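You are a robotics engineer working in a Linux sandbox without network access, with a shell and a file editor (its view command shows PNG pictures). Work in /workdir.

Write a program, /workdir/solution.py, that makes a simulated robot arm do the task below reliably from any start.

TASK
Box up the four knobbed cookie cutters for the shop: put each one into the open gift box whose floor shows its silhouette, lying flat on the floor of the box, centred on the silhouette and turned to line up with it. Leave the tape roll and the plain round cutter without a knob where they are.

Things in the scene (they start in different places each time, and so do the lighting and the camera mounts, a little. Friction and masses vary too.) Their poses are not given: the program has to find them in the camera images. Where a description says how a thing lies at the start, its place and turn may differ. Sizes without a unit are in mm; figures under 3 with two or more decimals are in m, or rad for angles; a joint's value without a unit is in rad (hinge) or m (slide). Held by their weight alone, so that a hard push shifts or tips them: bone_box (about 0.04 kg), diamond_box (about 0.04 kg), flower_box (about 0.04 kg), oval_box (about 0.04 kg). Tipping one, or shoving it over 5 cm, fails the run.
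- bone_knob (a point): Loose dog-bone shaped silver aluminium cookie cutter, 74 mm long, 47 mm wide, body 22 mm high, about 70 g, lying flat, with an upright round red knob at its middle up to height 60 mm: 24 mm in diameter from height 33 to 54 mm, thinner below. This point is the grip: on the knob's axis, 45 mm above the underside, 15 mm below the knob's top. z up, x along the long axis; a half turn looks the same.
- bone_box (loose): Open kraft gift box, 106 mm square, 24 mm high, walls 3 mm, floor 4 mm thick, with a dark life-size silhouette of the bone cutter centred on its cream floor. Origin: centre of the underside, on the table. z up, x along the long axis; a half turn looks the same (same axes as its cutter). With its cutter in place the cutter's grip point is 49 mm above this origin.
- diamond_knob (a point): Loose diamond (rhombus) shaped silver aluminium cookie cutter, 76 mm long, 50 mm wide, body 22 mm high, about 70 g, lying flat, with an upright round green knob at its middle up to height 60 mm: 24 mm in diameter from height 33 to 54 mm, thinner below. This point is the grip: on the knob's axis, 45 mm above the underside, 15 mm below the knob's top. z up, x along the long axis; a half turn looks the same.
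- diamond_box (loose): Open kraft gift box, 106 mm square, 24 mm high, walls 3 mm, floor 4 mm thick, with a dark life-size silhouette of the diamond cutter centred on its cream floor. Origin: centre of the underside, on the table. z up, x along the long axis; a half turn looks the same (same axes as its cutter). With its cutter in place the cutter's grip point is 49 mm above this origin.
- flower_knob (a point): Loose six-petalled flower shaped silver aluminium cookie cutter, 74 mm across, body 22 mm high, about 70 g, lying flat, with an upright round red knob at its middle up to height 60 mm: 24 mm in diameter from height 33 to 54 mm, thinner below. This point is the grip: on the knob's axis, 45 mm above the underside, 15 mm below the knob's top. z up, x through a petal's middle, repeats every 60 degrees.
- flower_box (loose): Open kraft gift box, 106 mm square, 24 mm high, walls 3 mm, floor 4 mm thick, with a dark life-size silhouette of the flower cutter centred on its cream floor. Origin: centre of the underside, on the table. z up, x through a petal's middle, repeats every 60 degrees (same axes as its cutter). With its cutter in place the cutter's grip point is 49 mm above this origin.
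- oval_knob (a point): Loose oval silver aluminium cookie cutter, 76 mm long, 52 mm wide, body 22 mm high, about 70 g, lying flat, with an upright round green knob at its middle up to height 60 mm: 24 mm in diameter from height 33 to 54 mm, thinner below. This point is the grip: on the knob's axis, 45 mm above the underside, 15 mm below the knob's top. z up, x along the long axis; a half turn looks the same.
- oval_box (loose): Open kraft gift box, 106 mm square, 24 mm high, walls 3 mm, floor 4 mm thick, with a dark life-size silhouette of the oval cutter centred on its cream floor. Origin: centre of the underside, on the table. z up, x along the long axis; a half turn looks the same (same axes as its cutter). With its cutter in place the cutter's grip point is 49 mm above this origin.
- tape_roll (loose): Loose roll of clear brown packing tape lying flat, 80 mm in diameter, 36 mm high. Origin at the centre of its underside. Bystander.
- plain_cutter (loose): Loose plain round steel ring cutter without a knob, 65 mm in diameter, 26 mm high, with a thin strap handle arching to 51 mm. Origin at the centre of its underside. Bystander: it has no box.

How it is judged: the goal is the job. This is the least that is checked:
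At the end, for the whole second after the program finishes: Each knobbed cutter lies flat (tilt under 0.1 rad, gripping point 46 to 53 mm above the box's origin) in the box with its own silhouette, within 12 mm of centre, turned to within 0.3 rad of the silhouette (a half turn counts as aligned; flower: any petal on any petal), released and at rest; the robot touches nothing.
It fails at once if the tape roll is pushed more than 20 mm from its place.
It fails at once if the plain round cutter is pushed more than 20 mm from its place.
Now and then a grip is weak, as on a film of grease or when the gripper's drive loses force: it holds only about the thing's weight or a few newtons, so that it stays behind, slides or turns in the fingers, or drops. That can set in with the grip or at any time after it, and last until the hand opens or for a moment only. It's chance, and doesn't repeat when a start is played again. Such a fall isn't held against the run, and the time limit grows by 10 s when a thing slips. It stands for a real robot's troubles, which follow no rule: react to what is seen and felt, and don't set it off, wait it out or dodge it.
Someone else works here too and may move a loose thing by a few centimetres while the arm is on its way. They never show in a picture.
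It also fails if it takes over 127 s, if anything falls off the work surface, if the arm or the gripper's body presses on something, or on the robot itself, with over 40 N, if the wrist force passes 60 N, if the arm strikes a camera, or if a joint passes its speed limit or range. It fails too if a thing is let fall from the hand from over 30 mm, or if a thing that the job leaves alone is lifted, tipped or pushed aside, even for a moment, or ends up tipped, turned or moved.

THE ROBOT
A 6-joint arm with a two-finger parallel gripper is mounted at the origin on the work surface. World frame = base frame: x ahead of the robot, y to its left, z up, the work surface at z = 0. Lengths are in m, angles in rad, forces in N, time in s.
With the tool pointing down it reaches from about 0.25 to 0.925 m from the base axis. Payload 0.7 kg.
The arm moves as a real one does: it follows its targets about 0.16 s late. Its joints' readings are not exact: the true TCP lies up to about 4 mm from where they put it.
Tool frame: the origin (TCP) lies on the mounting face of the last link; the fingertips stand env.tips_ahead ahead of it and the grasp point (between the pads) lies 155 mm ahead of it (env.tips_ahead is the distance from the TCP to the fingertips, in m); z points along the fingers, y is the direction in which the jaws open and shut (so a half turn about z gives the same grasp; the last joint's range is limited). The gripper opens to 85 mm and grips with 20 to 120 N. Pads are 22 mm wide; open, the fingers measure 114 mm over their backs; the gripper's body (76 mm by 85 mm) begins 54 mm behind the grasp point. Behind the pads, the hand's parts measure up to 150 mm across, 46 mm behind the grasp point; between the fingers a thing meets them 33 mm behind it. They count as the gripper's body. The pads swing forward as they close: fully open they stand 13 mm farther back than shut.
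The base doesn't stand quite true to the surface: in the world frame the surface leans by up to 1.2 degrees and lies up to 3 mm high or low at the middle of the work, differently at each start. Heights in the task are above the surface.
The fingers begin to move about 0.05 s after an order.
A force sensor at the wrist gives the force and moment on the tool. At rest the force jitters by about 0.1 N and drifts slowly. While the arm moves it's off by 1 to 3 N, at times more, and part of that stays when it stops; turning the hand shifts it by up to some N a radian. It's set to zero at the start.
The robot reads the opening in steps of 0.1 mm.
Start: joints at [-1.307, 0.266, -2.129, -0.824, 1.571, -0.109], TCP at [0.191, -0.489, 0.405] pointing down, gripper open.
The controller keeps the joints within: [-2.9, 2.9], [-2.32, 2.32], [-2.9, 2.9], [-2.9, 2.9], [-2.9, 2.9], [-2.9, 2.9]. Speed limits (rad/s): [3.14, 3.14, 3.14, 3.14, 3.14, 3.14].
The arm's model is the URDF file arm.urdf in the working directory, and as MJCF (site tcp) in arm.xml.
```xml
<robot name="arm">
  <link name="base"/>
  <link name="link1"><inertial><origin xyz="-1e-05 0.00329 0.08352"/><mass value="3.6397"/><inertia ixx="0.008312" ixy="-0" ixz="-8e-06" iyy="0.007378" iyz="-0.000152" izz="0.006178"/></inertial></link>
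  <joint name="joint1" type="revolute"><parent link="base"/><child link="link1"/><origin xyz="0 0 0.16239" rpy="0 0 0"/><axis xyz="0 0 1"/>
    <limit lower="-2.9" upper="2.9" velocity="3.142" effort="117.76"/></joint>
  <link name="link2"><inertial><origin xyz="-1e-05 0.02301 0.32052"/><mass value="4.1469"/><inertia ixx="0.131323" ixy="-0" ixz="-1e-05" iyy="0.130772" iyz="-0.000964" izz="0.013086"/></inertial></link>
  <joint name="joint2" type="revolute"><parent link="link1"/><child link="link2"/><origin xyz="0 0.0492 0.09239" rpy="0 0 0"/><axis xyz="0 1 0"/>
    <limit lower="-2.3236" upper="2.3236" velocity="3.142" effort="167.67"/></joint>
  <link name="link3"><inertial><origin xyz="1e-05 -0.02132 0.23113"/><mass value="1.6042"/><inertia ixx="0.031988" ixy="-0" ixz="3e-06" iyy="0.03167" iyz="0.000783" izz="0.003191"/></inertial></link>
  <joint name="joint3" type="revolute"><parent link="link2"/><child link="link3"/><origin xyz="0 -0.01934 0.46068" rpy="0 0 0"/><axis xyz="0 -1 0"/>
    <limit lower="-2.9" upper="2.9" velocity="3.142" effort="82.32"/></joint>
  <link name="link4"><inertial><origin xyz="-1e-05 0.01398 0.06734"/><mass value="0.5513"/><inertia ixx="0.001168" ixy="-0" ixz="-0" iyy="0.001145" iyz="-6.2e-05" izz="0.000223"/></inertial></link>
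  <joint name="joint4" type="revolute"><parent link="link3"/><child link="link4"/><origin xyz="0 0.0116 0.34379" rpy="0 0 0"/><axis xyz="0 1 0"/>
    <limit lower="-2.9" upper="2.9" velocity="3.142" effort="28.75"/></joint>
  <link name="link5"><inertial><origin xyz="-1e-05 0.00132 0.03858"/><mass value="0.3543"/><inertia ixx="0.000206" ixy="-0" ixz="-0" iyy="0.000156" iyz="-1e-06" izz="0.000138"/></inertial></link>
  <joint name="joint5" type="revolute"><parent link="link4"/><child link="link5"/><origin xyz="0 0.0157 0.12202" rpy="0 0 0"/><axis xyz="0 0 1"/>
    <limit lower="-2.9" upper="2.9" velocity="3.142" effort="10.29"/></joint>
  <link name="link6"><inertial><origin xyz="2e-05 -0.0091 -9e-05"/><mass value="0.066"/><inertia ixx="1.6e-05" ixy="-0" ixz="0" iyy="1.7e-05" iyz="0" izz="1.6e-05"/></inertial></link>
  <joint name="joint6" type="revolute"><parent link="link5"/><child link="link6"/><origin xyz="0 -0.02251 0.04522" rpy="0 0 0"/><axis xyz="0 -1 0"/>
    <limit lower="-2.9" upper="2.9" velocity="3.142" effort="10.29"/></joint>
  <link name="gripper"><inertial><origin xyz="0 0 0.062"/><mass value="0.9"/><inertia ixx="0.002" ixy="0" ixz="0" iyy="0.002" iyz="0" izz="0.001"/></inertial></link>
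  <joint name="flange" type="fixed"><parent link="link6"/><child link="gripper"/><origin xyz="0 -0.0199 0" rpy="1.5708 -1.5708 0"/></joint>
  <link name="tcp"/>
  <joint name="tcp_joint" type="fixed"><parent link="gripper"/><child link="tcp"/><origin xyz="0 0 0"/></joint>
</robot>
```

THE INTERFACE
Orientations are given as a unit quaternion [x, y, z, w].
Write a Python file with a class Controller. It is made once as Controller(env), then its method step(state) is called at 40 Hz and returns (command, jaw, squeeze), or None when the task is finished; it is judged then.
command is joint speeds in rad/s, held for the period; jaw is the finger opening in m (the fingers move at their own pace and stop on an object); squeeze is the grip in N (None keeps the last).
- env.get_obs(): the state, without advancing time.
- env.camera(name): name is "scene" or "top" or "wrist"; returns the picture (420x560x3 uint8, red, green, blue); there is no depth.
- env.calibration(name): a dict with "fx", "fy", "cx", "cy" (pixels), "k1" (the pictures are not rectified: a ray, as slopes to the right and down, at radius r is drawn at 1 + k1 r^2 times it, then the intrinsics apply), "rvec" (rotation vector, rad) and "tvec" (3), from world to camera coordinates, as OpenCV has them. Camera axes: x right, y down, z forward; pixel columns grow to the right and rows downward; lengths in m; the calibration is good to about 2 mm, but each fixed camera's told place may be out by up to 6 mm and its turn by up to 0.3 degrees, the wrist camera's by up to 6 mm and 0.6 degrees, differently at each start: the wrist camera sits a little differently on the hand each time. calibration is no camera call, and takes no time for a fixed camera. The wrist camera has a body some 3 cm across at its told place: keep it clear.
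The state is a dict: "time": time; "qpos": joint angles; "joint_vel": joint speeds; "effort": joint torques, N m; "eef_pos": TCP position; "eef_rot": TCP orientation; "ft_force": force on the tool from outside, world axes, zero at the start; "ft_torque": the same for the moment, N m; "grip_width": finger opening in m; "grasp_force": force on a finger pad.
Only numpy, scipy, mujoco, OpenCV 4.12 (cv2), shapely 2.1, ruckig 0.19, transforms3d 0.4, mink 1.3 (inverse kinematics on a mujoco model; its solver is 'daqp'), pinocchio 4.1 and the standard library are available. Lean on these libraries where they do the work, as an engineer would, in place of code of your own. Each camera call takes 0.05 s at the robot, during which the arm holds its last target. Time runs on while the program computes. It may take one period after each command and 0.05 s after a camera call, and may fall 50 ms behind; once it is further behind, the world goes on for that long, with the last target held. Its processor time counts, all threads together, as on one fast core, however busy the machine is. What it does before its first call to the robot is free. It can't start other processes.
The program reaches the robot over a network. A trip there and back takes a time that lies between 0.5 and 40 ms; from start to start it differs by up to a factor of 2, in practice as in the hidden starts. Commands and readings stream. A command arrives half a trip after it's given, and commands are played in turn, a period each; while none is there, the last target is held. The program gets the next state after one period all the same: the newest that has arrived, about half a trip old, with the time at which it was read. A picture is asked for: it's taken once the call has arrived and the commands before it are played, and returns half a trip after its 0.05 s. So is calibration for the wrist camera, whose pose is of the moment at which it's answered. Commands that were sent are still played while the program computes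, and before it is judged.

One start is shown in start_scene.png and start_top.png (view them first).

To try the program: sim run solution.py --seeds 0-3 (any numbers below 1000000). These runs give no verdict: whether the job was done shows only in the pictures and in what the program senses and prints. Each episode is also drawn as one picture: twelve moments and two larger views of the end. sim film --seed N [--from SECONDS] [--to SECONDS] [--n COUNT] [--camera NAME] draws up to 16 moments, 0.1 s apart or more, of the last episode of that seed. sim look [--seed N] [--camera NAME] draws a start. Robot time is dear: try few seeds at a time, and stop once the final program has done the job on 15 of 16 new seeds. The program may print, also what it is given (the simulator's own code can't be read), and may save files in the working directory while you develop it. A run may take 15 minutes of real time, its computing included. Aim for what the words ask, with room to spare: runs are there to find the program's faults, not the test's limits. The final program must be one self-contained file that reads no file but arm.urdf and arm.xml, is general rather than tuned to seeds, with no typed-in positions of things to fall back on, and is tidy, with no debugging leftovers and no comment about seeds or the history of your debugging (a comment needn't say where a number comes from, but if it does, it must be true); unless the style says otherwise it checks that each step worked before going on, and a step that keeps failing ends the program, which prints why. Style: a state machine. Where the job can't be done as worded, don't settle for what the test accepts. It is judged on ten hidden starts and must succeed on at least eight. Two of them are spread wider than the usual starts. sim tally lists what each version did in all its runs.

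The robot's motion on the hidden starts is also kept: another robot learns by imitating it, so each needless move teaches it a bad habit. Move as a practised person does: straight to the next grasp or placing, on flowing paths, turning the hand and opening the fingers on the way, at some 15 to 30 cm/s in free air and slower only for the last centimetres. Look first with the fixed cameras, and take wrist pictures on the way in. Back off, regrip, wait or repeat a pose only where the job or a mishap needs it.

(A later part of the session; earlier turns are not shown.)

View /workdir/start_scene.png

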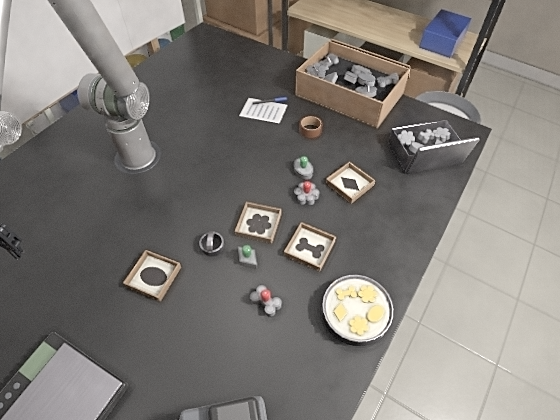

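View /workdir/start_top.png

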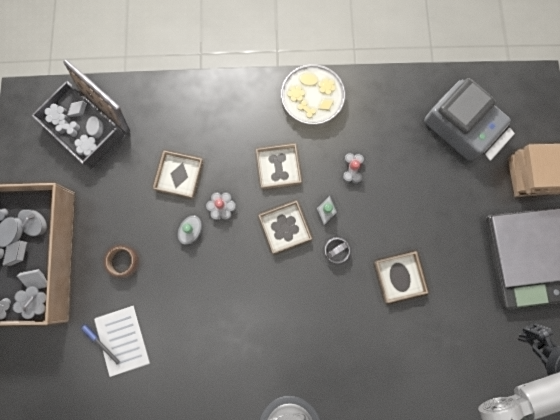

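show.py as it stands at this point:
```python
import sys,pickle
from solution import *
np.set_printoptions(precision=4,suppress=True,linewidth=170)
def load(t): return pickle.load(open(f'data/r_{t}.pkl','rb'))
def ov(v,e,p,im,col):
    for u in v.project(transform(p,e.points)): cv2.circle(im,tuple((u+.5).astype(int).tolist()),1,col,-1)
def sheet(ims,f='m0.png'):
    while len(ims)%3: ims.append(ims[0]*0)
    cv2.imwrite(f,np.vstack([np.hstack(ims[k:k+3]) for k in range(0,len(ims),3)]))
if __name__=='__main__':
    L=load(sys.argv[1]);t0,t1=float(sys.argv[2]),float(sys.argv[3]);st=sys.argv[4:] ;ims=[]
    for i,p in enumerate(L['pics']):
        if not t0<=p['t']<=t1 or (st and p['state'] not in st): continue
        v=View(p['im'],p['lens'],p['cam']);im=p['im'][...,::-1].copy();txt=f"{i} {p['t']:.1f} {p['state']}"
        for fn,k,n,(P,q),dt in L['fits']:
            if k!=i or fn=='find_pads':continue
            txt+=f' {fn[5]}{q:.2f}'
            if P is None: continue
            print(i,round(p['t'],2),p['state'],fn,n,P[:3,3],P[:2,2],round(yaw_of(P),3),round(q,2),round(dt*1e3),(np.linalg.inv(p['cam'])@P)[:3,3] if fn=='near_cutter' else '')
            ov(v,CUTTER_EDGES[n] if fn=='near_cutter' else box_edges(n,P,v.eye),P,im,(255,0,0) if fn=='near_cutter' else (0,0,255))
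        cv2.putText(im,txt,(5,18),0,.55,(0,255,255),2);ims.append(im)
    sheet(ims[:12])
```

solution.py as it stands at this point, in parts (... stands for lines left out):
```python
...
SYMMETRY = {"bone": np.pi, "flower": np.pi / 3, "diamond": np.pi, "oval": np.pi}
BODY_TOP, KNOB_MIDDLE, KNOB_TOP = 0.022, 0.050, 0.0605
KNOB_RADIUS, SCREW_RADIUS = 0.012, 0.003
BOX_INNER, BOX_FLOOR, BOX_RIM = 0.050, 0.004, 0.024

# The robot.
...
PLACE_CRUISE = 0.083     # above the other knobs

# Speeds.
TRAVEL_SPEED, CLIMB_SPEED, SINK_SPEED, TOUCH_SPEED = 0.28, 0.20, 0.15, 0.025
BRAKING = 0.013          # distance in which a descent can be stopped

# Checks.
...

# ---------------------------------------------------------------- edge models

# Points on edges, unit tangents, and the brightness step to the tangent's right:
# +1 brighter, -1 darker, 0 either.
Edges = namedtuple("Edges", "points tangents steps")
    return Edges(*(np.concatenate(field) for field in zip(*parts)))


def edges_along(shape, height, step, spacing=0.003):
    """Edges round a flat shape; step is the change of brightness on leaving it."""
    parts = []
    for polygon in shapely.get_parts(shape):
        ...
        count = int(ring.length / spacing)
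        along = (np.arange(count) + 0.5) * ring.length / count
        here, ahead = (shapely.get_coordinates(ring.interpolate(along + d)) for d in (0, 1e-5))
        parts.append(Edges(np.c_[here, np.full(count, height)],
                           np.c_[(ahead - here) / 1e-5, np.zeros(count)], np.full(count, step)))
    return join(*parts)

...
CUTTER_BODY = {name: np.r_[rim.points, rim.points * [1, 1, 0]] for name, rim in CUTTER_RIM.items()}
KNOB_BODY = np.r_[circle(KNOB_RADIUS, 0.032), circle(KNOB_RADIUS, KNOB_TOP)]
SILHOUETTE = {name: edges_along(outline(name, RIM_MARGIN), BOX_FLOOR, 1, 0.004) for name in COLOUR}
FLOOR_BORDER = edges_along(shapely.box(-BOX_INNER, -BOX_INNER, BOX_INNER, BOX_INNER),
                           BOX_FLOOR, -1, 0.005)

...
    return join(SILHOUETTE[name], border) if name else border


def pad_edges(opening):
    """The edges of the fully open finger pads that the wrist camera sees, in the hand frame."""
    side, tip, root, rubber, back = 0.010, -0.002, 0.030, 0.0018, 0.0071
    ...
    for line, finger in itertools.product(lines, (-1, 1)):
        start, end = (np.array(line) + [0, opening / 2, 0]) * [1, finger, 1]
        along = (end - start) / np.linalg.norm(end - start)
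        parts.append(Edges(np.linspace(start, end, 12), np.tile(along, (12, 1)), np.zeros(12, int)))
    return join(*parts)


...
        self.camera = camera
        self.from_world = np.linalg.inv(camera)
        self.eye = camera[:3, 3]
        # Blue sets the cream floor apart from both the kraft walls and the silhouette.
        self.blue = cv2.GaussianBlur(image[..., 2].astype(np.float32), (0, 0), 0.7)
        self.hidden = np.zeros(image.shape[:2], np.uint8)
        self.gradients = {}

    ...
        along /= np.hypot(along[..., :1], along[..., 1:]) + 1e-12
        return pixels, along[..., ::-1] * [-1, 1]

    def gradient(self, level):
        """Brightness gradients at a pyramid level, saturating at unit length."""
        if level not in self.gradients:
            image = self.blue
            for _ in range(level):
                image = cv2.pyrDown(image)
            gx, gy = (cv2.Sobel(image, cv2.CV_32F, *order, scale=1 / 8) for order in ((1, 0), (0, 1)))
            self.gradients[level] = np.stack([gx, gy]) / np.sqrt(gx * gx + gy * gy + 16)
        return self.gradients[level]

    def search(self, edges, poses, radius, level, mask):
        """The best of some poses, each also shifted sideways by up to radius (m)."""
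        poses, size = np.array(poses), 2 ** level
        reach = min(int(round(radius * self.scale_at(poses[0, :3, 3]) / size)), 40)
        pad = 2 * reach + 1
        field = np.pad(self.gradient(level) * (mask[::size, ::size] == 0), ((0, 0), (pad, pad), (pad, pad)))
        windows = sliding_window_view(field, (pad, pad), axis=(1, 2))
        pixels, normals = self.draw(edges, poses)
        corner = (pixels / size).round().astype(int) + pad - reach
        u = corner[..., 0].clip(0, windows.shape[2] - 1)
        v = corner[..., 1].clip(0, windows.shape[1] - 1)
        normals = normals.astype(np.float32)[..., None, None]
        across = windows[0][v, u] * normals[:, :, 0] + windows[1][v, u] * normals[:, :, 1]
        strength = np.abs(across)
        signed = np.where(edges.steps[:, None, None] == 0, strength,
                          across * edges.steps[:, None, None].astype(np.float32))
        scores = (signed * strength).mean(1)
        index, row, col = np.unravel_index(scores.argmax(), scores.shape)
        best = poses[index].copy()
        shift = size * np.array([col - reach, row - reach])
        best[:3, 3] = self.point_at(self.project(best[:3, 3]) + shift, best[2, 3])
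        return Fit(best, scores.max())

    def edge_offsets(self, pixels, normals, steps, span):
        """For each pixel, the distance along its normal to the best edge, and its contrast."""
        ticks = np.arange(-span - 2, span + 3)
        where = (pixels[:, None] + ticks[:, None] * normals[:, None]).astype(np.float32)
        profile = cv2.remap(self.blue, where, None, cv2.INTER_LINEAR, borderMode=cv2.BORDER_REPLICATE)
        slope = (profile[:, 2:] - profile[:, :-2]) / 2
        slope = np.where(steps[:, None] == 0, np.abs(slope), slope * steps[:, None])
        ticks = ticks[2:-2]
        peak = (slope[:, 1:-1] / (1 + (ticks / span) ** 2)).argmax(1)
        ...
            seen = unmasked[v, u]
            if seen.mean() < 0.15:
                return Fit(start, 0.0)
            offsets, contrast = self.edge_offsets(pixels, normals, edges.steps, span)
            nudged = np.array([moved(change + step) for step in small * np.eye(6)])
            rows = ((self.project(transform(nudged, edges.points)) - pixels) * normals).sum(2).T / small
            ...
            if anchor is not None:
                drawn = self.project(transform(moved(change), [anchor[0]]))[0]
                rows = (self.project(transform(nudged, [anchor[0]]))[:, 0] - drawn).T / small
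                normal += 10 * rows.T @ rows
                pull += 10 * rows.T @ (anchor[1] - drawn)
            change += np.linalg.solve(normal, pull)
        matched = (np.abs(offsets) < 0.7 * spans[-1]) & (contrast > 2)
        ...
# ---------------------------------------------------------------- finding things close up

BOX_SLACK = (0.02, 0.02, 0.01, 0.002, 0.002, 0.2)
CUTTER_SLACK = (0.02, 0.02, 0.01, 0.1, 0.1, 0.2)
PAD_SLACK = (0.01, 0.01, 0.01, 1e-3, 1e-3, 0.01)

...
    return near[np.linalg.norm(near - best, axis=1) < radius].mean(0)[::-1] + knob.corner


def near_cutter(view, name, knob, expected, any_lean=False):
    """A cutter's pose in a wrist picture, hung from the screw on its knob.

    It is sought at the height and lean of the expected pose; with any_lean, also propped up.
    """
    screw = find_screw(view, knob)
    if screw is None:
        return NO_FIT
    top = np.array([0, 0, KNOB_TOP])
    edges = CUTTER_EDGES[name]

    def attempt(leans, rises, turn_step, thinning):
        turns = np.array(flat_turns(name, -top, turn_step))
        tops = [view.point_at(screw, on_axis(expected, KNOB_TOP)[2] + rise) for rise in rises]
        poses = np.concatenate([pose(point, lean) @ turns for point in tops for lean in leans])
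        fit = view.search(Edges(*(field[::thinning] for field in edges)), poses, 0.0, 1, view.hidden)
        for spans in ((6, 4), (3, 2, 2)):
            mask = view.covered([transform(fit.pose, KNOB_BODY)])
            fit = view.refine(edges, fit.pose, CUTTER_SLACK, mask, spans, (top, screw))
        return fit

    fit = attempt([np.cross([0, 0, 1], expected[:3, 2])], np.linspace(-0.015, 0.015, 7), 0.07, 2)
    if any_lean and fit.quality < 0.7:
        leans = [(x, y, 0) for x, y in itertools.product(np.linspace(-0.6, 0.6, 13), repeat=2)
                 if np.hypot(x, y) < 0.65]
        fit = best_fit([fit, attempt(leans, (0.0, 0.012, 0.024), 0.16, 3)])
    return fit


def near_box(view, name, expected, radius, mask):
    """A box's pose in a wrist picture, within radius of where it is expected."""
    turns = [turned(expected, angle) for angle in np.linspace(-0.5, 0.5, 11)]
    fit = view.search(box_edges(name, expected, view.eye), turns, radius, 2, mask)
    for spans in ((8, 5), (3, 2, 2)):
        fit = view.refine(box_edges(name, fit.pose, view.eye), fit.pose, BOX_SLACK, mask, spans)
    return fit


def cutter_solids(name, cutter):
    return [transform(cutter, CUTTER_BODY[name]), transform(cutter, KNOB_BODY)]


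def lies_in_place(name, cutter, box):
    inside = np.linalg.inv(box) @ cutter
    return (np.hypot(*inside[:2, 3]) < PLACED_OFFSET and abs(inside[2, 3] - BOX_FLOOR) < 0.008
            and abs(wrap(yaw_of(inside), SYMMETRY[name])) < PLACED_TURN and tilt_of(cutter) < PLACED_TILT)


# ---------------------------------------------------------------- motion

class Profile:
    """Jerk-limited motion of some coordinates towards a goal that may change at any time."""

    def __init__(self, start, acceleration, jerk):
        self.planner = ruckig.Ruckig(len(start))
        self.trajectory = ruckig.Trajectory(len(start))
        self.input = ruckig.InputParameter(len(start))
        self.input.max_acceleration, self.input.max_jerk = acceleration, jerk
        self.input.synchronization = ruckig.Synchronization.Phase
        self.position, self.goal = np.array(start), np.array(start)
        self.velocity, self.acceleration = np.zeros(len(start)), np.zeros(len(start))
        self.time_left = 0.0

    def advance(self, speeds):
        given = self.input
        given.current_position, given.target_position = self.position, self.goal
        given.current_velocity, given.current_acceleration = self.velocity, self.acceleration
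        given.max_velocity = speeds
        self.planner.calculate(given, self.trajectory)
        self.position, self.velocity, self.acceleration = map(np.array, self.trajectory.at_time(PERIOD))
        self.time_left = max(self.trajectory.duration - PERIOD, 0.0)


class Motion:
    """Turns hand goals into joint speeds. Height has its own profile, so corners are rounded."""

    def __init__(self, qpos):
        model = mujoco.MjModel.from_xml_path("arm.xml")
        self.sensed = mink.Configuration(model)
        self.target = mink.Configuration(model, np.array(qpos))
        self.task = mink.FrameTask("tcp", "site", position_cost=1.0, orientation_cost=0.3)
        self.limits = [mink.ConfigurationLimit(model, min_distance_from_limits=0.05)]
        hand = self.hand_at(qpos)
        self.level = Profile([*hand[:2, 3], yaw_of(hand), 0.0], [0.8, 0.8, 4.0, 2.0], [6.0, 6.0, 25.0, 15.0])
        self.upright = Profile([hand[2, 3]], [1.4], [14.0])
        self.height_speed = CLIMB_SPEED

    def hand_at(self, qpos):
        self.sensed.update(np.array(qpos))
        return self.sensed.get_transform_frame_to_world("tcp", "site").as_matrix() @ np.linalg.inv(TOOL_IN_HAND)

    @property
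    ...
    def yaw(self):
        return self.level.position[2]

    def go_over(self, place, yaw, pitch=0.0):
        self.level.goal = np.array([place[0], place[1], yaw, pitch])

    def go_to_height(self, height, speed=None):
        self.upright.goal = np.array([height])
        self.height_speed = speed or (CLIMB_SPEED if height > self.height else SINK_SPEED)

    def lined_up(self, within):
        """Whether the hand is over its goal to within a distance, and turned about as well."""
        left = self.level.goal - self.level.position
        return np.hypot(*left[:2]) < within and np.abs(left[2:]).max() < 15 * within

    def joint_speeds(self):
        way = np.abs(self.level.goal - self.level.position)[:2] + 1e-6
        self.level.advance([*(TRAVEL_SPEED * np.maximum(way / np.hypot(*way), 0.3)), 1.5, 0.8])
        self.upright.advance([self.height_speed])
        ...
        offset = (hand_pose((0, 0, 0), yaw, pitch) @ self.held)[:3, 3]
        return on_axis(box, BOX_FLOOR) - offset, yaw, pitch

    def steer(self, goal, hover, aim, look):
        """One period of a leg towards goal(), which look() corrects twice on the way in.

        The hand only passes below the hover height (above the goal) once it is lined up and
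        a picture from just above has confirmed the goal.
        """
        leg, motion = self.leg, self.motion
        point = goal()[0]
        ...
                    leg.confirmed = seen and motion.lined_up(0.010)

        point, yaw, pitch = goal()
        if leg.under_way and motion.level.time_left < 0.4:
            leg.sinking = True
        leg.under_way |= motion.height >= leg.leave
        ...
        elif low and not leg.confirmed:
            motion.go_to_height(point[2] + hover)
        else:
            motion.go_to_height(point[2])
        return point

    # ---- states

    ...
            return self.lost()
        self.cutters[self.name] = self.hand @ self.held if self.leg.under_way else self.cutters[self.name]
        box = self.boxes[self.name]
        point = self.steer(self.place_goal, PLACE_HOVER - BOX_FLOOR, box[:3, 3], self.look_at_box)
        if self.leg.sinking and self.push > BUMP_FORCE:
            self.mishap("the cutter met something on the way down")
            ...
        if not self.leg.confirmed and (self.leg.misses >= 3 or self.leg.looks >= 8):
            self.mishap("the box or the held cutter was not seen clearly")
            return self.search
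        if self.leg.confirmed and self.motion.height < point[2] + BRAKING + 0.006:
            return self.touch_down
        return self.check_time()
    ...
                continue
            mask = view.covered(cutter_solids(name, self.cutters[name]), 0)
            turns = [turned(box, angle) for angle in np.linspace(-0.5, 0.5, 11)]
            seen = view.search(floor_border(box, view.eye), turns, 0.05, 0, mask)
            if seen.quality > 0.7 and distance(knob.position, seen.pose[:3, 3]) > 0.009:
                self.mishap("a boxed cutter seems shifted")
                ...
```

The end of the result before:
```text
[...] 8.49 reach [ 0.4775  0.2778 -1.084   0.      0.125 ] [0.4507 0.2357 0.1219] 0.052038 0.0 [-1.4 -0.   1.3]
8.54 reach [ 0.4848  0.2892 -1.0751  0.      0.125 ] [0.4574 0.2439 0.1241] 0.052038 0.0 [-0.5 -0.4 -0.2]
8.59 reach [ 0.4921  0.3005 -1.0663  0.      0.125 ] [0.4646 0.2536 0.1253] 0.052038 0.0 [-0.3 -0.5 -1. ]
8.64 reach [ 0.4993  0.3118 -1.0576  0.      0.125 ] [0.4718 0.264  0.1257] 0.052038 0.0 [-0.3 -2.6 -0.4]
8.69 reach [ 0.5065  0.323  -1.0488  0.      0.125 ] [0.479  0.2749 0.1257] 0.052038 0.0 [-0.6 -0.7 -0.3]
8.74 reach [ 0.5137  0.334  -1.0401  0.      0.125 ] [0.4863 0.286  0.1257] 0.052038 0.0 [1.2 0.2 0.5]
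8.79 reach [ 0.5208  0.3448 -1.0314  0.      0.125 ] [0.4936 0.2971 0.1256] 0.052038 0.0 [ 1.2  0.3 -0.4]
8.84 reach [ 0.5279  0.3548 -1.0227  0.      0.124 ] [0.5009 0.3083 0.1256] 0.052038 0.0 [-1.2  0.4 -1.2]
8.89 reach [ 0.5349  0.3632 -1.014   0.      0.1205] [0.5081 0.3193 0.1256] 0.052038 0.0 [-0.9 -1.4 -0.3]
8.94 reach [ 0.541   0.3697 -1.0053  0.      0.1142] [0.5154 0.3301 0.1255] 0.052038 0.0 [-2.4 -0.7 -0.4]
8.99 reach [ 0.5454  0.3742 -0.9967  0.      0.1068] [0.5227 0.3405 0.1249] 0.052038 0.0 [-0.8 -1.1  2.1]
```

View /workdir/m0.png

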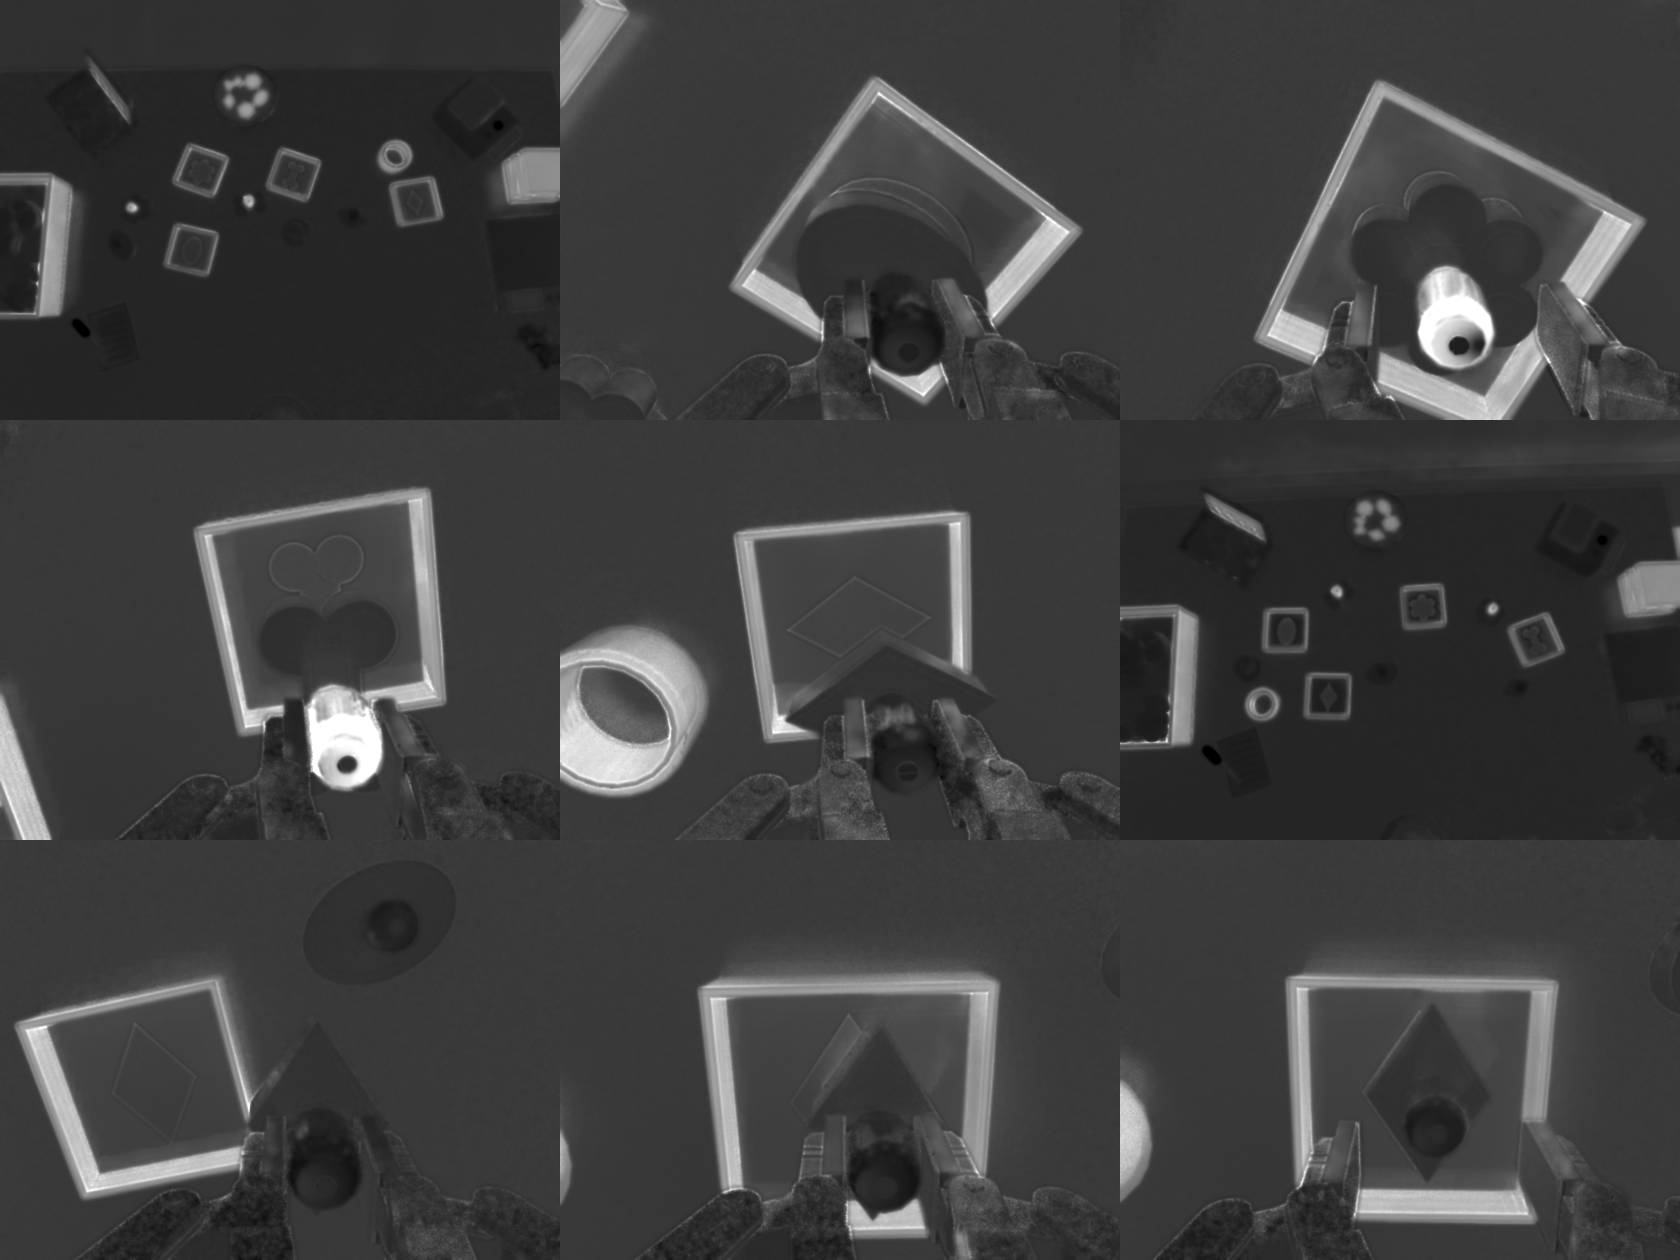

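```bash
cd /workdir; cat > ed.py <<'E'
class Ed:
    def __init__(s,f='solution.py'): s.f=f; s.s=open(f).read()
    def r(s,a,b):
        assert a in s.s,a
        s.s=s.s.replace(a,b)
    def between(s,a,b,new):
        i=s.s.index(a);j=s.s.index(b,i);s.s=s.s[:i]+new+s.s[j:]
    def save(s): open(s.f,'w').write(s.s)
E
python3 - <<'E'
from ed import *
e=Ed()
e.r("BOX_INNER, BOX_FLOOR, BOX_RIM = 0.050, 0.004, 0.024","BOX_INNER, BOX_OUTER, BOX_FLOOR, BOX_RIM = 0.050, 0.0535, 0.004, 0.024")
e.between("# Points on edges","def join",'''# Points on edges, unit tangents, the picture channel in which each shows, and that channel's
# step towards the tangent's right: +1 up, -1 down, 0 either.
Edges = namedtuple("Edges", "points tangents channels steps")
BRIGHTNESS, WARMTH = 0, 1


def thinned(edges, stride):
    return Edges(*(field[::stride] for field in edges))


''')
e.r('''step, spacing=0.003):
    """Edges round a flat shape; step is the change of brightness on leaving it."""''','''step, spacing=0.003, channel=BRIGHTNESS):
    """Edges round a flat shape; step is the channel's change on leaving it."""''')
e.r('''np.c_[here, np.full(count, height)],
                           np.c_[(ahead - here) / 1e-5, np.zeros(count)], np.full(count, step)))''','''np.c_[here, np.full(count, height)], np.c_[(ahead - here) / 1e-5, np.zeros(count)],
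                           np.full(count, channel), np.full(count, step)))''')
e.between("FLOOR_BORDER =","def pad_edges",'''WALLS_INSIDE, WALLS_OUTSIDE = (
    edges_along(shapely.box(-half, -half, half, half), BOX_RIM, step, spacing, WARMTH)
    for half, step, spacing in ((BOX_INNER, 1, 0.004), (BOX_OUTER, -1, 0.008)))


def box_edges(name, box, eye):
    """The edges of a box as seen from eye; with no name, without its silhouette.

    The kraft ends at a wall's foot where the wall faces the eye, and otherwise at its rim.
    """
    eye = transform(np.linalg.inv(box), [eye])[0]
    parts = [SILHOUETTE[name]] if name else []
    for walls, foot in ((WALLS_INSIDE, BOX_FLOOR), (WALLS_OUTSIDE, 0.0)):
        facing = np.cross([0, 0, 1], walls.tangents) * walls.steps[:, None]
        points = walls.points.copy()
        points[((eye - points) * facing).sum(1) > 0, 2] = foot
        parts.append(walls._replace(points=points))
    return join(*parts)


''')
e.r("np.tile(along, (12, 1)), np.zeros(12, int)))","np.tile(along, (12, 1)),\n                           np.full(12, BRIGHTNESS), np.zeros(12, int)))")
e.between("        # Blue sets","        self.hidden = np.zeros",'''        # Warmth is a colour ratio: it shows the kraft walls and is blind to shadows.
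        red, _, blue = cv2.split(cv2.GaussianBlur(image.astype(np.float32), (0, 0), 0.7))
        self.channels = cv2.merge([blue, 500 * (red - blue) / (red + blue + 20)])
''')
e.between("    def gradient(","    def edge_offsets",'''    def gradient(self, level):
        """Gradients [axis, channel, row, column] at a pyramid level, saturating at unit length."""
        if level not in self.gradients:
            image = self.channels
            for _ in range(level):
                image = cv2.pyrDown(image)
            gx, gy = (cv2.Sobel(image, cv2.CV_32F, *order, scale=1 / 8) for order in ((1, 0), (0, 1)))
            self.gradients[level] = np.moveaxis([gx, gy] / np.sqrt(gx * gx + gy * gy + 16), 3, 1).copy()
        return self.gradients[level]

    def search(self, edges, poses, radius, level, mask):
        """The best of some poses, each also shifted sideways by up to radius (m)."""
        poses, size = np.array(poses), 2 ** level
        reach = min(int(round(radius * self.scale_at(poses[0, :3, 3]) / size)), 40)
        pad = 2 * reach + 1
        field = self.gradient(level) * (mask[::size, ::size] == 0)
        field = np.pad(field, ((0, 0), (0, 0), (pad, pad), (pad, pad)))
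        windows = sliding_window_view(field, (pad, pad), axis=(2, 3))
        pixels, normals = self.draw(edges, poses)
        corner = (pixels / size).round().astype(int) + pad - reach
        where = (edges.channels, corner[..., 1].clip(0, windows.shape[2] - 1),
                 corner[..., 0].clip(0, windows.shape[3] - 1))
        normals = (normals * np.where(edges.steps < 0, -1, 1)[:, None]).astype(np.float32)[..., None, None]
        across = windows[0][where] * normals[:, :, 0] + windows[1][where] * normals[:, :, 1]
        either = edges.steps == 0
        across[:, either] = np.abs(across[:, either])
        scores = (across * np.abs(across)).mean(1)
        index, row, col = np.unravel_index(scores.argmax(), scores.shape)
        best = poses[index].copy()
        shift = size * np.array([col - reach, row - reach])
        best[:3, 3] = self.point_at(self.project(best[:3, 3]) + shift, best[2, 3])
        return Fit(best, scores.max())

''')
e.r("def edge_offsets(self, pixels, normals, steps, span)","def edge_offsets(self, edges, pixels, normals, span)")
e.r("self.edge_offsets(pixels, normals, edges.steps, span)","self.edge_offsets(edges, pixels, normals, span)")
e.r('''        profile = cv2.remap(self.blue, where, None, cv2.INTER_LINEAR, borderMode=cv2.BORDER_REPLICATE)
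''','''        profile = cv2.remap(self.channels, where, None, cv2.INTER_LINEAR, borderMode=cv2.BORDER_REPLICATE)
        profile = profile[np.arange(len(pixels)), :, edges.channels]
''')
e.r("np.where(steps[:, None] == 0, np.abs(slope), slope * steps[:, None])","np.where(edges.steps[:, None] == 0, np.abs(slope), slope * edges.steps[:, None])")
e.r("normal += 10 * rows.T @ rows","normal += 5 * rows.T @ rows");e.r("pull += 10 * rows.T","pull += 5 * rows.T")
e.r("CUTTER_SLACK = (0.02, 0.02, 0.01, 0.1, 0.1, 0.2)","FLAT_SLACK = (0.02, 0.02, 0.01, 0.003, 0.003, 0.2)\nLEANING_SLACK = (0.02, 0.02, 0.01, 0.1, 0.1, 0.2)")
e.between("def near_cutter","def cutter_solids",'''def near_cutter(view, name, knob, expected, any_lean=False):
    """A cutter's pose in a wrist picture, hung from the screw on its knob.

    It is sought upright near the expected height, and leaning only where that fits clearly
    better; any_lean widens the search to a cutter that is propped up on something.
    """
    screw = find_screw(view, knob)
    if screw is None:
        return NO_FIT
    top = np.array([0, 0, KNOB_TOP])
    edges = CUTTER_EDGES[name]

    def sweep(leans, rises, turn_step, stride):
        turns = np.array(flat_turns(name, -top, turn_step))
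        tops = [view.point_at(screw, on_axis(expected, KNOB_TOP)[2] + rise) for rise in rises]
        poses = np.concatenate([pose(point, lean) @ turns for point in tops for lean in leans])
        return view.search(thinned(edges, stride), poses, 0.0, 1, view.hidden).pose

    def settle(start, slack, spans):
        mask = view.covered([transform(start, KNOB_BODY)])
        return view.refine(edges, start, slack, mask, spans, (top, screw))

    upright = settle(sweep([(0, 0, 0)], np.linspace(-0.015, 0.015, 9), 0.07, 2), FLAT_SLACK, (4, 3, 2, 2))
    if upright.quality > 0.8:
        return upright
    starts = [upright.pose]
    if tilt_of(expected) > 0.05:
        starts.append(sweep([np.cross([0, 0, 1], expected[:3, 2])], np.linspace(-0.01, 0.01, 5), 0.07, 2))
    if any_lean:
        leans = [(x, y, 0) for x, y in itertools.product(np.linspace(-0.6, 0.6, 13), repeat=2)
                 if np.hypot(x, y) < 0.65]
        starts.append(sweep(leans, (0.0, 0.012, 0.024), 0.16, 3))
    leaning = best_fit(settle(start, LEANING_SLACK, (6, 4, 3, 2, 2)) for start in starts)
    return leaning if leaning.quality > upright.quality + 0.15 else upright


def near_box(view, name, expected, radius, mask):
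    """A box's pose in a wrist picture: where it is expected or, failing that, within radius."""
    edges = thinned(box_edges(name, expected, view.eye), 3)
    expected = pose(expected[:3, 3], (0, 0, yaw_of(expected)))

    def attempt(angles, reach):
        fit = view.search(edges, [turned(expected, angle) for angle in angles], reach, 2, mask)
        for spans in ((10, 6), (3, 2, 2)):
            fit = view.refine(box_edges(name, fit.pose, view.eye), fit.pose, BOX_SLACK, mask, spans)
        return fit

    fit = attempt((-0.07, 0.0, 0.07), 0.014)
    return fit if fit.quality > 0.7 else best_fit([fit, attempt(np.linspace(-0.6, 0.6, 13), radius)])


''')
e.r("floor_border(box, view.eye)","box_edges(None, box, view.eye)")
e.between("class Profile","class Motion",'''class Profile:
    """Jerk-limited motion of some coordinates towards a goal that may change at any time."""

    def __init__(self, start, acceleration, jerk):
        self.planner = ruckig.Ruckig(len(start))
        self.max_acceleration, self.max_jerk = acceleration, jerk
        self.position, self.goal = np.array(start), np.array(start)
        self.velocity, self.acceleration = np.zeros(len(start)), np.zeros(len(start))
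        self.trajectory = None
        self.clock = 0.0

    @property
    def time_left(self):
        return max(self.trajectory.duration - self.clock, 0.0) if self.trajectory else 0.0

    def aim(self, goal, speeds, end_velocity=0.0):
        """Head for a new goal from the present motion; the same goal changes nothing."""
        if np.allclose(goal, self.goal, rtol=0, atol=1e-5):
            return
        plan, trajectory = ruckig.InputParameter(len(goal)), ruckig.Trajectory(len(goal))
        plan.current_position, plan.target_position = self.position.round(7), np.round(goal, 7)
        plan.current_velocity, plan.current_acceleration = self.velocity.round(7), self.acceleration.round(7)
        plan.target_velocity = [end_velocity] * len(goal)
        plan.max_velocity = np.maximum(speeds, np.abs(self.velocity))
        plan.max_acceleration, plan.max_jerk = self.max_acceleration, self.max_jerk
        plan.synchronization = ruckig.Synchronization.Phase
        try:
            self.planner.calculate(plan, trajectory)
        except ruckig.RuckigError:
            plan.synchronization = ruckig.Synchronization.No
            self.planner.calculate(plan, trajectory)
        self.goal, self.trajectory, self.clock = np.array(goal), trajectory, 0.0

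    def advance(self):
        if self.trajectory:
            self.clock += PERIOD
            self.position, self.velocity, self.acceleration = map(np.array, self.trajectory.at_time(self.clock))


''')
e.r("        self.height_speed = CLIMB_SPEED\n","")
e.between("    def go_over","    def lined_up",'''    def go_over(self, place, yaw, pitch=0.0):
        way = np.abs(place[:2] - self.level.position[:2]) + 1e-6
        speeds = TRAVEL_SPEED * np.maximum(way / np.hypot(*way), 0.3)
        self.level.aim([place[0], place[1], yaw, pitch], [*speeds, 1.5, 0.8])

    def go_to_height(self, height, speed=None, end_velocity=0.0):
        self.upright.aim([height], [speed or (CLIMB_SPEED if height > self.height else SINK_SPEED)], end_velocity)

''')
e.between("        way = np.abs(self.level.goal","        x, y, yaw","        self.level.advance()\n        self.upright.advance()\n")
e.r("0.28, 0.20, 0.15, 0.025\nBRAKING = 0.013 ","0.28, 0.20, 0.13, 0.025\nCREEP = 0.004            # the last stretch before touching down, taken at TOUCH_SPEED\nBRAKING = 0.016 ")
e.r("def steer(self, goal, hover, aim, look):","def steer(self, goal, hover, aim, look, creep=0.0):")
e.r("has confirmed the goal.\n","has confirmed the goal. With creep, it slows to\n        TOUCH_SPEED that far above the goal.\n")
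e.r("""        else:
            motion.go_to_height(point[2])
""","""        elif creep and leg.confirmed:
            motion.go_to_height(point[2] + creep, end_velocity=-TOUCH_SPEED)
        else:
            motion.go_to_height(point[2])
""")
e.r("box[:3, 3], self.look_at_box)","box[:3, 3], self.look_at_box, CREEP)")
e.r("        point = self.steer(self.place_goal","        self.steer(self.place_goal")
e.r("self.motion.height < point[2] + BRAKING + 0.006","self.motion.upright.time_left == 0")
e.r("motion.level.time_left < 0.4","motion.level.time_left < 0.35")
e.save()
E
cat > refit.py <<'E'
from show import *
import time
ims=[]
for t in sys.argv[1:]:
  L=load(t)
  for i,p in enumerate(L['pics']):
    F=[f for f in L['fits'] if f[1]==i and f[0]!='find_pads']
    if not F: continue
    t0=time.process_time()
    v=View(p['im'],p['lens'],p['cam']);n=p['name'];hand=p['cam']@np.linalg.inv(np.linalg.inv(L['pics'][0]['cam'])@np.eye(4)) if 0 else p['cam']@np.linalg.inv(L['pics'][0]['cam']@np.eye(4))
    pad=[f for f in L['fits'] if f[0]=='find_pads'][0][3][0];m=L['pics'][0]['cam'].copy();m[:3,3]-=pad[:3,3];hand=p['cam']@np.linalg.inv(m)
    v.hidden=v.covered([transform(hand,s) for s in finger_solids(p['w'])])
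    E=hand@p['held'] if p['held'] is not None else p['cutters'][n]
    K=v.knobs(COLOUR[n],E[2,3]+.05)
    if not K: print(i,'noknob');continue
    C=near_cutter(v,n,min(K,key=lambda k:distance(k.position,E[:3,3])),E,True)
    if C.pose is None: print(i,'noscrew');continue
    h=np.linalg.inv(hand)@C.pose
    s=f"{t} {i} {p['state']} {n} C {(h if p['held'] is not None else C.pose)[:3,3]*1e3} tilt {tilt_of(C.pose):.3f} q {C.quality:.2f}"
    if any(f[0]=='near_box' for f in F):
        nn=n if p['held'] is not None else None;mask=v.covered(cutter_solids(n,C.pose))
        B=near_box(v,nn,p['boxes'][n],.05,mask);s+=f" B {B.pose[:3,3]*1e3} {yaw_of(B.pose):.3f} q {B.quality:.2f} {(time.process_time()-t0)*1e3:.0f}ms"
        e=box_edges(nn,B.pose,v.eye);px,no=v.draw(e,B.pose);o,c=v.edge_offsets(e,px,no,4);u=px.round().astype(int).clip(0,[559,419]);ok=(mask[u[:,1],u[:,0]]==0)&(c>3)
        s+=' '+' '.join('%.1f'%np.median(o[k]) if k.any() else '-' for k in (ok&(e.channels==0),ok&(e.channels==1)&(e.steps>0),ok&(e.steps<0)))
    print(s)
E
sed -i 's/precision=4/precision=4/' show.py; python3 refit.py 9751 d8da | sed -E 's/([0-9]\.[0-9])[0-9]{3}/\1/g'
```

```text
9751 2 reach oval C [446.5 410.0   5.1] tilt 0.003 q 1.00
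9751 3 reach oval C [446.6 410.0   5.8] tilt 0.005 q 1.00
9751 4 carry oval C [  2.9   0.9 -51.5] tilt 0.001 q 0.93 B [435.3 229.3   2.2] 2.924 q 0.78 21ms -0.2 0.0 2.4
9751 5 carry oval C [  2.9   0.882  -51.3] tilt 0.003 q 0.86 B [436.4    229.868    4.4] 2.913 q 0.84 24ms 0.7 -0.1 2.0
9751 6 carry oval C [  3.1   0.9 -51.0] tilt 0.003 q 0.82 B [436.2 229.0   4.5] 2.915 q 0.86 20ms 0.2 -0.1 1.3
9751 7 carry oval C [  2.9   0.9 -51.2] tilt 0.002 q 0.81 B [436.1 229.1   4.0] 2.916 q 0.84 22ms 0.4 -0.3 1.4
9751 8 withdraw oval C [441.0 226.9   7.011 ] tilt 0.004 q 0.87 B [437.5 228.6   4.4] 2.910 q 0.71 23ms - -0.1 1.5
9751 9 reach flower C [539.8 377.9   5.2] tilt 0.005 q 0.93
9751 10 carry flower C [  4.1   1.5 -51.0] tilt 0.033 q 0.85 B [646.8 212.2   0.7] 2.794 q 0.88 77ms -0.0 -0.0 3.0
9751 11 carry flower C [  4.3   0.6 -50.1] tilt 0.007 q 0.80 B [647.0 211.9   3.1] 2.792 q 0.68 42ms -0.2 -0.2 2.6
9751 12 carry flower C [  4.6   0.5 -49.7] tilt 0.008 q 0.70 B [647.5 211.0   2.9] 2.788 q 0.68 89ms -1.1 -0.1 1.5
9751 13 carry flower C [  4.5   1.4 -49.7] tilt 0.031 q 0.75 B [647.1 210.9   3.5] 2.794 q 0.80 63ms -0.8 -0.1 1.3
9751 14 withdraw flower C [647.1 211.7   6.4] tilt 0.006 q 0.77 B [647.4 211.0   2.2] 2.787 q 0.81 68ms - 0.0 0.4
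9751 15 reach bone C [556.0  81.6   3.1] tilt 0.005 q 0.90
9751 16 reach bone C [556.0  80.9   3.849 ] tilt 0.002 q 0.95
9751 17 carry bone C [  4.5   0.812  -52.4] tilt 0.001 q 0.75 B [635.8 -33.3  -2.0] 2.798 q 0.85 122ms 0.2 -0.2 2.9
9751 18 carry bone C [  4.4   0.6 -53.0] tilt 0.001 q 0.67 B [636.7 -33.2  -1.1] 2.797 q 0.76 132ms -0.4 -0.1 2.2
9751 19 withdraw bone C [639.0 -33.4   4.9] tilt 0.005 q 0.71 B [639.8 -34.2  -1.6] 2.799 q 0.75 116ms - 0.0 0.1
9751 20 reach diamond C [ 520.6 -184.1    0.9] tilt 0.006 q 0.99
9751 21 carry diamond C [  1.747    1.7 -52.6] tilt 0.022 q 0.90 B [ 564.7 -354.666    -4.4] 0.167 q 0.77 88ms -0.0 -0.2 2.5
9751 22 carry diamond C [  1.7   0.7 -53.4] tilt 0.002 q 0.70 B [ 564.9 -354.8   -3.709 ] 0.164 q 0.72 90ms -0.1 -0.2 2.8
9751 23 withdraw diamond C [ 563.1 -357.2   -0.7] tilt 0.003 q 0.77 B [ 565.6 -357.0   -5.3] 0.164 q 0.79 87ms - 0.2 -0.6
d8da 2 reach diamond C [ 382.3 -289.0    3.3   ] tilt 0.003 q 0.99
d8da 3 carry diamond C [  2.1  -4.6 -51.6] tilt 0.001 q 0.80 B [378.3 201.4   4.165 ] -0.068 q 0.92 86ms -0.3 -0.0 0.6
d8da 4 carry diamond C [  2.4  -5.129  -50.7] tilt 0.002 q 0.88 B [376.6 202.4  -0.1] -0.066 q 0.61 36ms -0.0 -0.5 1.7
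d8da 5 withdraw diamond C [382.6 193.2   4.3] tilt 0.004 q 0.86 B [377.8 202.1   2.7] -0.064 q 0.62 33ms - -1.3 0.2
d8da 6 reach diamond C [382.7 193.3   5.9] tilt 0.004 q 0.91 B [377.4 202.0   3.7] -0.062 q 0.61 28ms - -1.1 0.6
d8da 7 reach diamond C [382.4 193.7   5.7] tilt 0.004 q 0.96 B [377.3 202.4   3.3] -0.068 q 0.61 26ms - -1.3 0.7
d8da 8 carry diamond C [  1.1  -4.9 -52.9] tilt 0.001 q 0.84 B [377.6 201.7   2.8] -0.064 q 0.69 35ms -0.1 -0.9 0.2
d8da 9 carry diamond C [  1.389   -4.8 -52.1] tilt 0.000 q 0.86 B [376.7 202.0   2.2] -0.059 q 0.52 31ms 0.5 -0.6 0.8
d8da 10 withdraw diamond C [383.5 197.4   6.4] tilt 0.005 q 0.80 B [378.3 199.9  10.7] -0.065 q 0.53 113ms - -0.2 -3.8
d8da 11 reach diamond C [384.1 197.9   6.9] tilt 0.005 q 0.85 B [377.6 199.7  13.0] -0.062 q 0.46 40ms - -0.3 -0.5
d8da 12 reach diamond C [383.7 198.054    6.4] tilt 0.004 q 0.85 B [376.9 202.2   1.9] -0.061 q 0.59 38ms - -0.6 1.0
d8da 13 carry diamond C [  1.4  -4.8 -53.0] tilt 0.001 q 0.82 B [377.8 201.534    0.9] -0.068 q 0.73 28ms -0.1 -0.4 0.3
d8da 14 carry diamond C [  1.4  -4.8 -52.8] tilt 0.001 q 0.84 B [377.9 201.6   2.7] -0.064 q 0.71 23ms -0.3 -0.8 0.3
d8da 15 withdraw diamond C [380.3 194.5   4.7] tilt 0.003 q 0.94 B [378.1 201.1   3.4] -0.067 q 0.68 32ms - -0.8 0.0
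d8da 16 reach diamond C [380.328  194.8   6.2] tilt 0.004 q 0.90 B [377.7 201.8   4.1] -0.063 q 0.59 28ms - -1.3 0.3
d8da 17 reach diamond C [379.9 195.0   6.0] tilt 0.004 q 0.97 B [376.2 202.399    1.544 ] -0.064 q 0.65 26ms - -0.5 1.3
d8da 18 carry diamond C [  0.8  -4.8 -52.8] tilt 0.000 q 0.87 B [377.2 201.698    2.8] -0.061 q 0.60 36ms -0.1 -1.2 0.4
d8da 19 carry diamond C [  1.012   -4.7 -52.4] tilt 0.001 q 0.86 B [377.4 201.8   2.895 ] -0.062 q 0.72 20ms -0.1 -1.2 0.2
d8da 20 carry diamond C [  0.8  -4.8 -52.4] tilt 0.000 q 0.89 B [377.4 202.0   3.4] -0.058 q 0.68 32ms -0.2 -1.2 0.3
d8da 21 withdraw diamond C [378.3 194.1   4.9] tilt 0.003 q 0.92 B [377.4 201.8   2.8] -0.061 q 0.59 30ms - -1.5 0.1
d8da 22 reach diamond C [378.2 194.3   5.9] tilt 0.004 q 0.95 B [377.3 201.9   4.2] -0.064 q 0.64 29ms - -1.3 0.4
d8da 23 reach diamond C [378.0 194.6   6.4] tilt 0.004 q 0.98 B [376.6 202.3   3.241 ] -0.072 q 0.60 26ms - -0.9 0.9
d8da 24 carry diamond C [  1.5  -4.8 -52.5] tilt 0.000 q 0.80 B [377.0 201.7   2.8] -0.066 q 0.65 104ms -0.0 -0.9 0.3
d8da 25 carry diamond C [  1.5  -4.8 -52.3] tilt 0.000 q 0.85 B [376.0 202.1   1.956 ] -0.063 q 0.51 34ms 0.6 -0.4 0.6
d8da 26 withdraw diamond C [378.9 193.4   5.3] tilt 0.003 q 0.85 B [378.8 198.4  17.1] -0.061 q 0.51 29ms - 0.1 0.1
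d8da 27 reach diamond C [379.0 193.5   4.5   ] tilt 0.004 q 0.89 B [380.6 208.9  25.0] -0.060 q 0.50 28ms - -0.0 -0.5
d8da 28 reach diamond C [379.1 194.0   5.221 ] tilt 0.004 q 0.97 B [376.6 202.4   2.6] -0.066 q 0.66 26ms - -1.1 0.9
d8da 29 carry diamond C [  1.9  -4.8 -52.2] tilt 0.000 q 0.82 B [378.4 198.9  11.04  ] -0.066 q 0.64 34ms -1.1 -0.2 0.0
d8da 30 carry diamond C [  2.004   -4.8 -51.7] tilt 0.001 q 0.86 B [377.863  199.9  10.3] -0.064 q 0.60 31ms 4.1 -0.1 -0.0
d8da 31 withdraw diamond C [378.1 198.7   4.1] tilt 0.003 q 0.94 B [378.7 208.3  22.2] -0.059 q 0.38 29ms - 0.1 -1.7
d8da 32 reach oval C [431.7  58.5   0.1] tilt 0.008 q 0.99
d8da 33 reach oval C [431.6  60.5   1.1] tilt 0.007 q 1.00
d8da 34 carry oval C [  2.944   -4.7 -51.1] tilt 0.002 q 0.85 B [556.3 314.9  -5.2] 3.116 q 0.87 20ms 0.0 -0.1 3.0
d8da 35 carry oval C [  3.0  -4.8 -51.2] tilt 0.002 q 0.90 B [555.9 311.8  -4.8] 3.113 q 0.91 19ms 0.1 -0.0 0.1
d8da 36 withdraw oval C [559.0 311.7  -4.5] tilt 0.002 q 0.54 B [556.0 312.0  -2.4] 3.111 q 0.72 91ms - -0.1 1.3
d8da 37 reach oval C [557.1 316.252    0.9] tilt 0.031 q 0.90 B [555.9 311.8  -4.3] 3.112 q 0.70 104ms - -0.0 1.9
d8da 38 reach oval C [556.7 316.2   1.1] tilt 0.033 q 0.98 B [555.6 312.2  -4.2] 3.114 q 0.75 93ms - -0.1 1.5
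d8da 39 carry oval C [  1.4  -3.7 -48.9] tilt 0.034 q 0.83 B [556.5 312.6  -5.8] 3.110 q 0.68 114ms -1.0 -0.1 1.1
d8da 40 carry oval C [  1.4  -3.8 -48.2] tilt 0.032 q 0.84 B [556.457  312.7  -2.3] 3.121 q 0.60 109ms -0.4 -0.7 2.0
d8da 41 carry oval C [  2.1  -4.7 -48.6] tilt 0.002 q 0.72 B [556.3 312.6  -2.135 ] 3.126 q 0.69 110ms -0.2 -0.4 1.9
d8da 42 carry oval C [  2.2  -4.7 -48.6] tilt 0.003 q 0.70 B [556.4 313.0  -2.6] 3.115 q 0.53 113ms -1.0 -0.7 1.9
d8da 43 withdraw oval C [558.1 311.0  -4.814 ] tilt 0.002 q 0.53 B [556.0 312.0  -2.2] 3.111 q 0.71 93ms - -0.1 1.1
d8da 44 reach oval C [556.3 315.9   2.1] tilt 0.031 q 0.91 B [556.0 311.8  -3.2] 3.112 q 0.69 103ms - 0.0 2.0
d8da 45 reach oval C [556.586  315.9   1.2] tilt 0.008 q 0.98 B [555.7 312.1  -4.5] 3.114 q 0.75 18ms - -0.0 1.7
```

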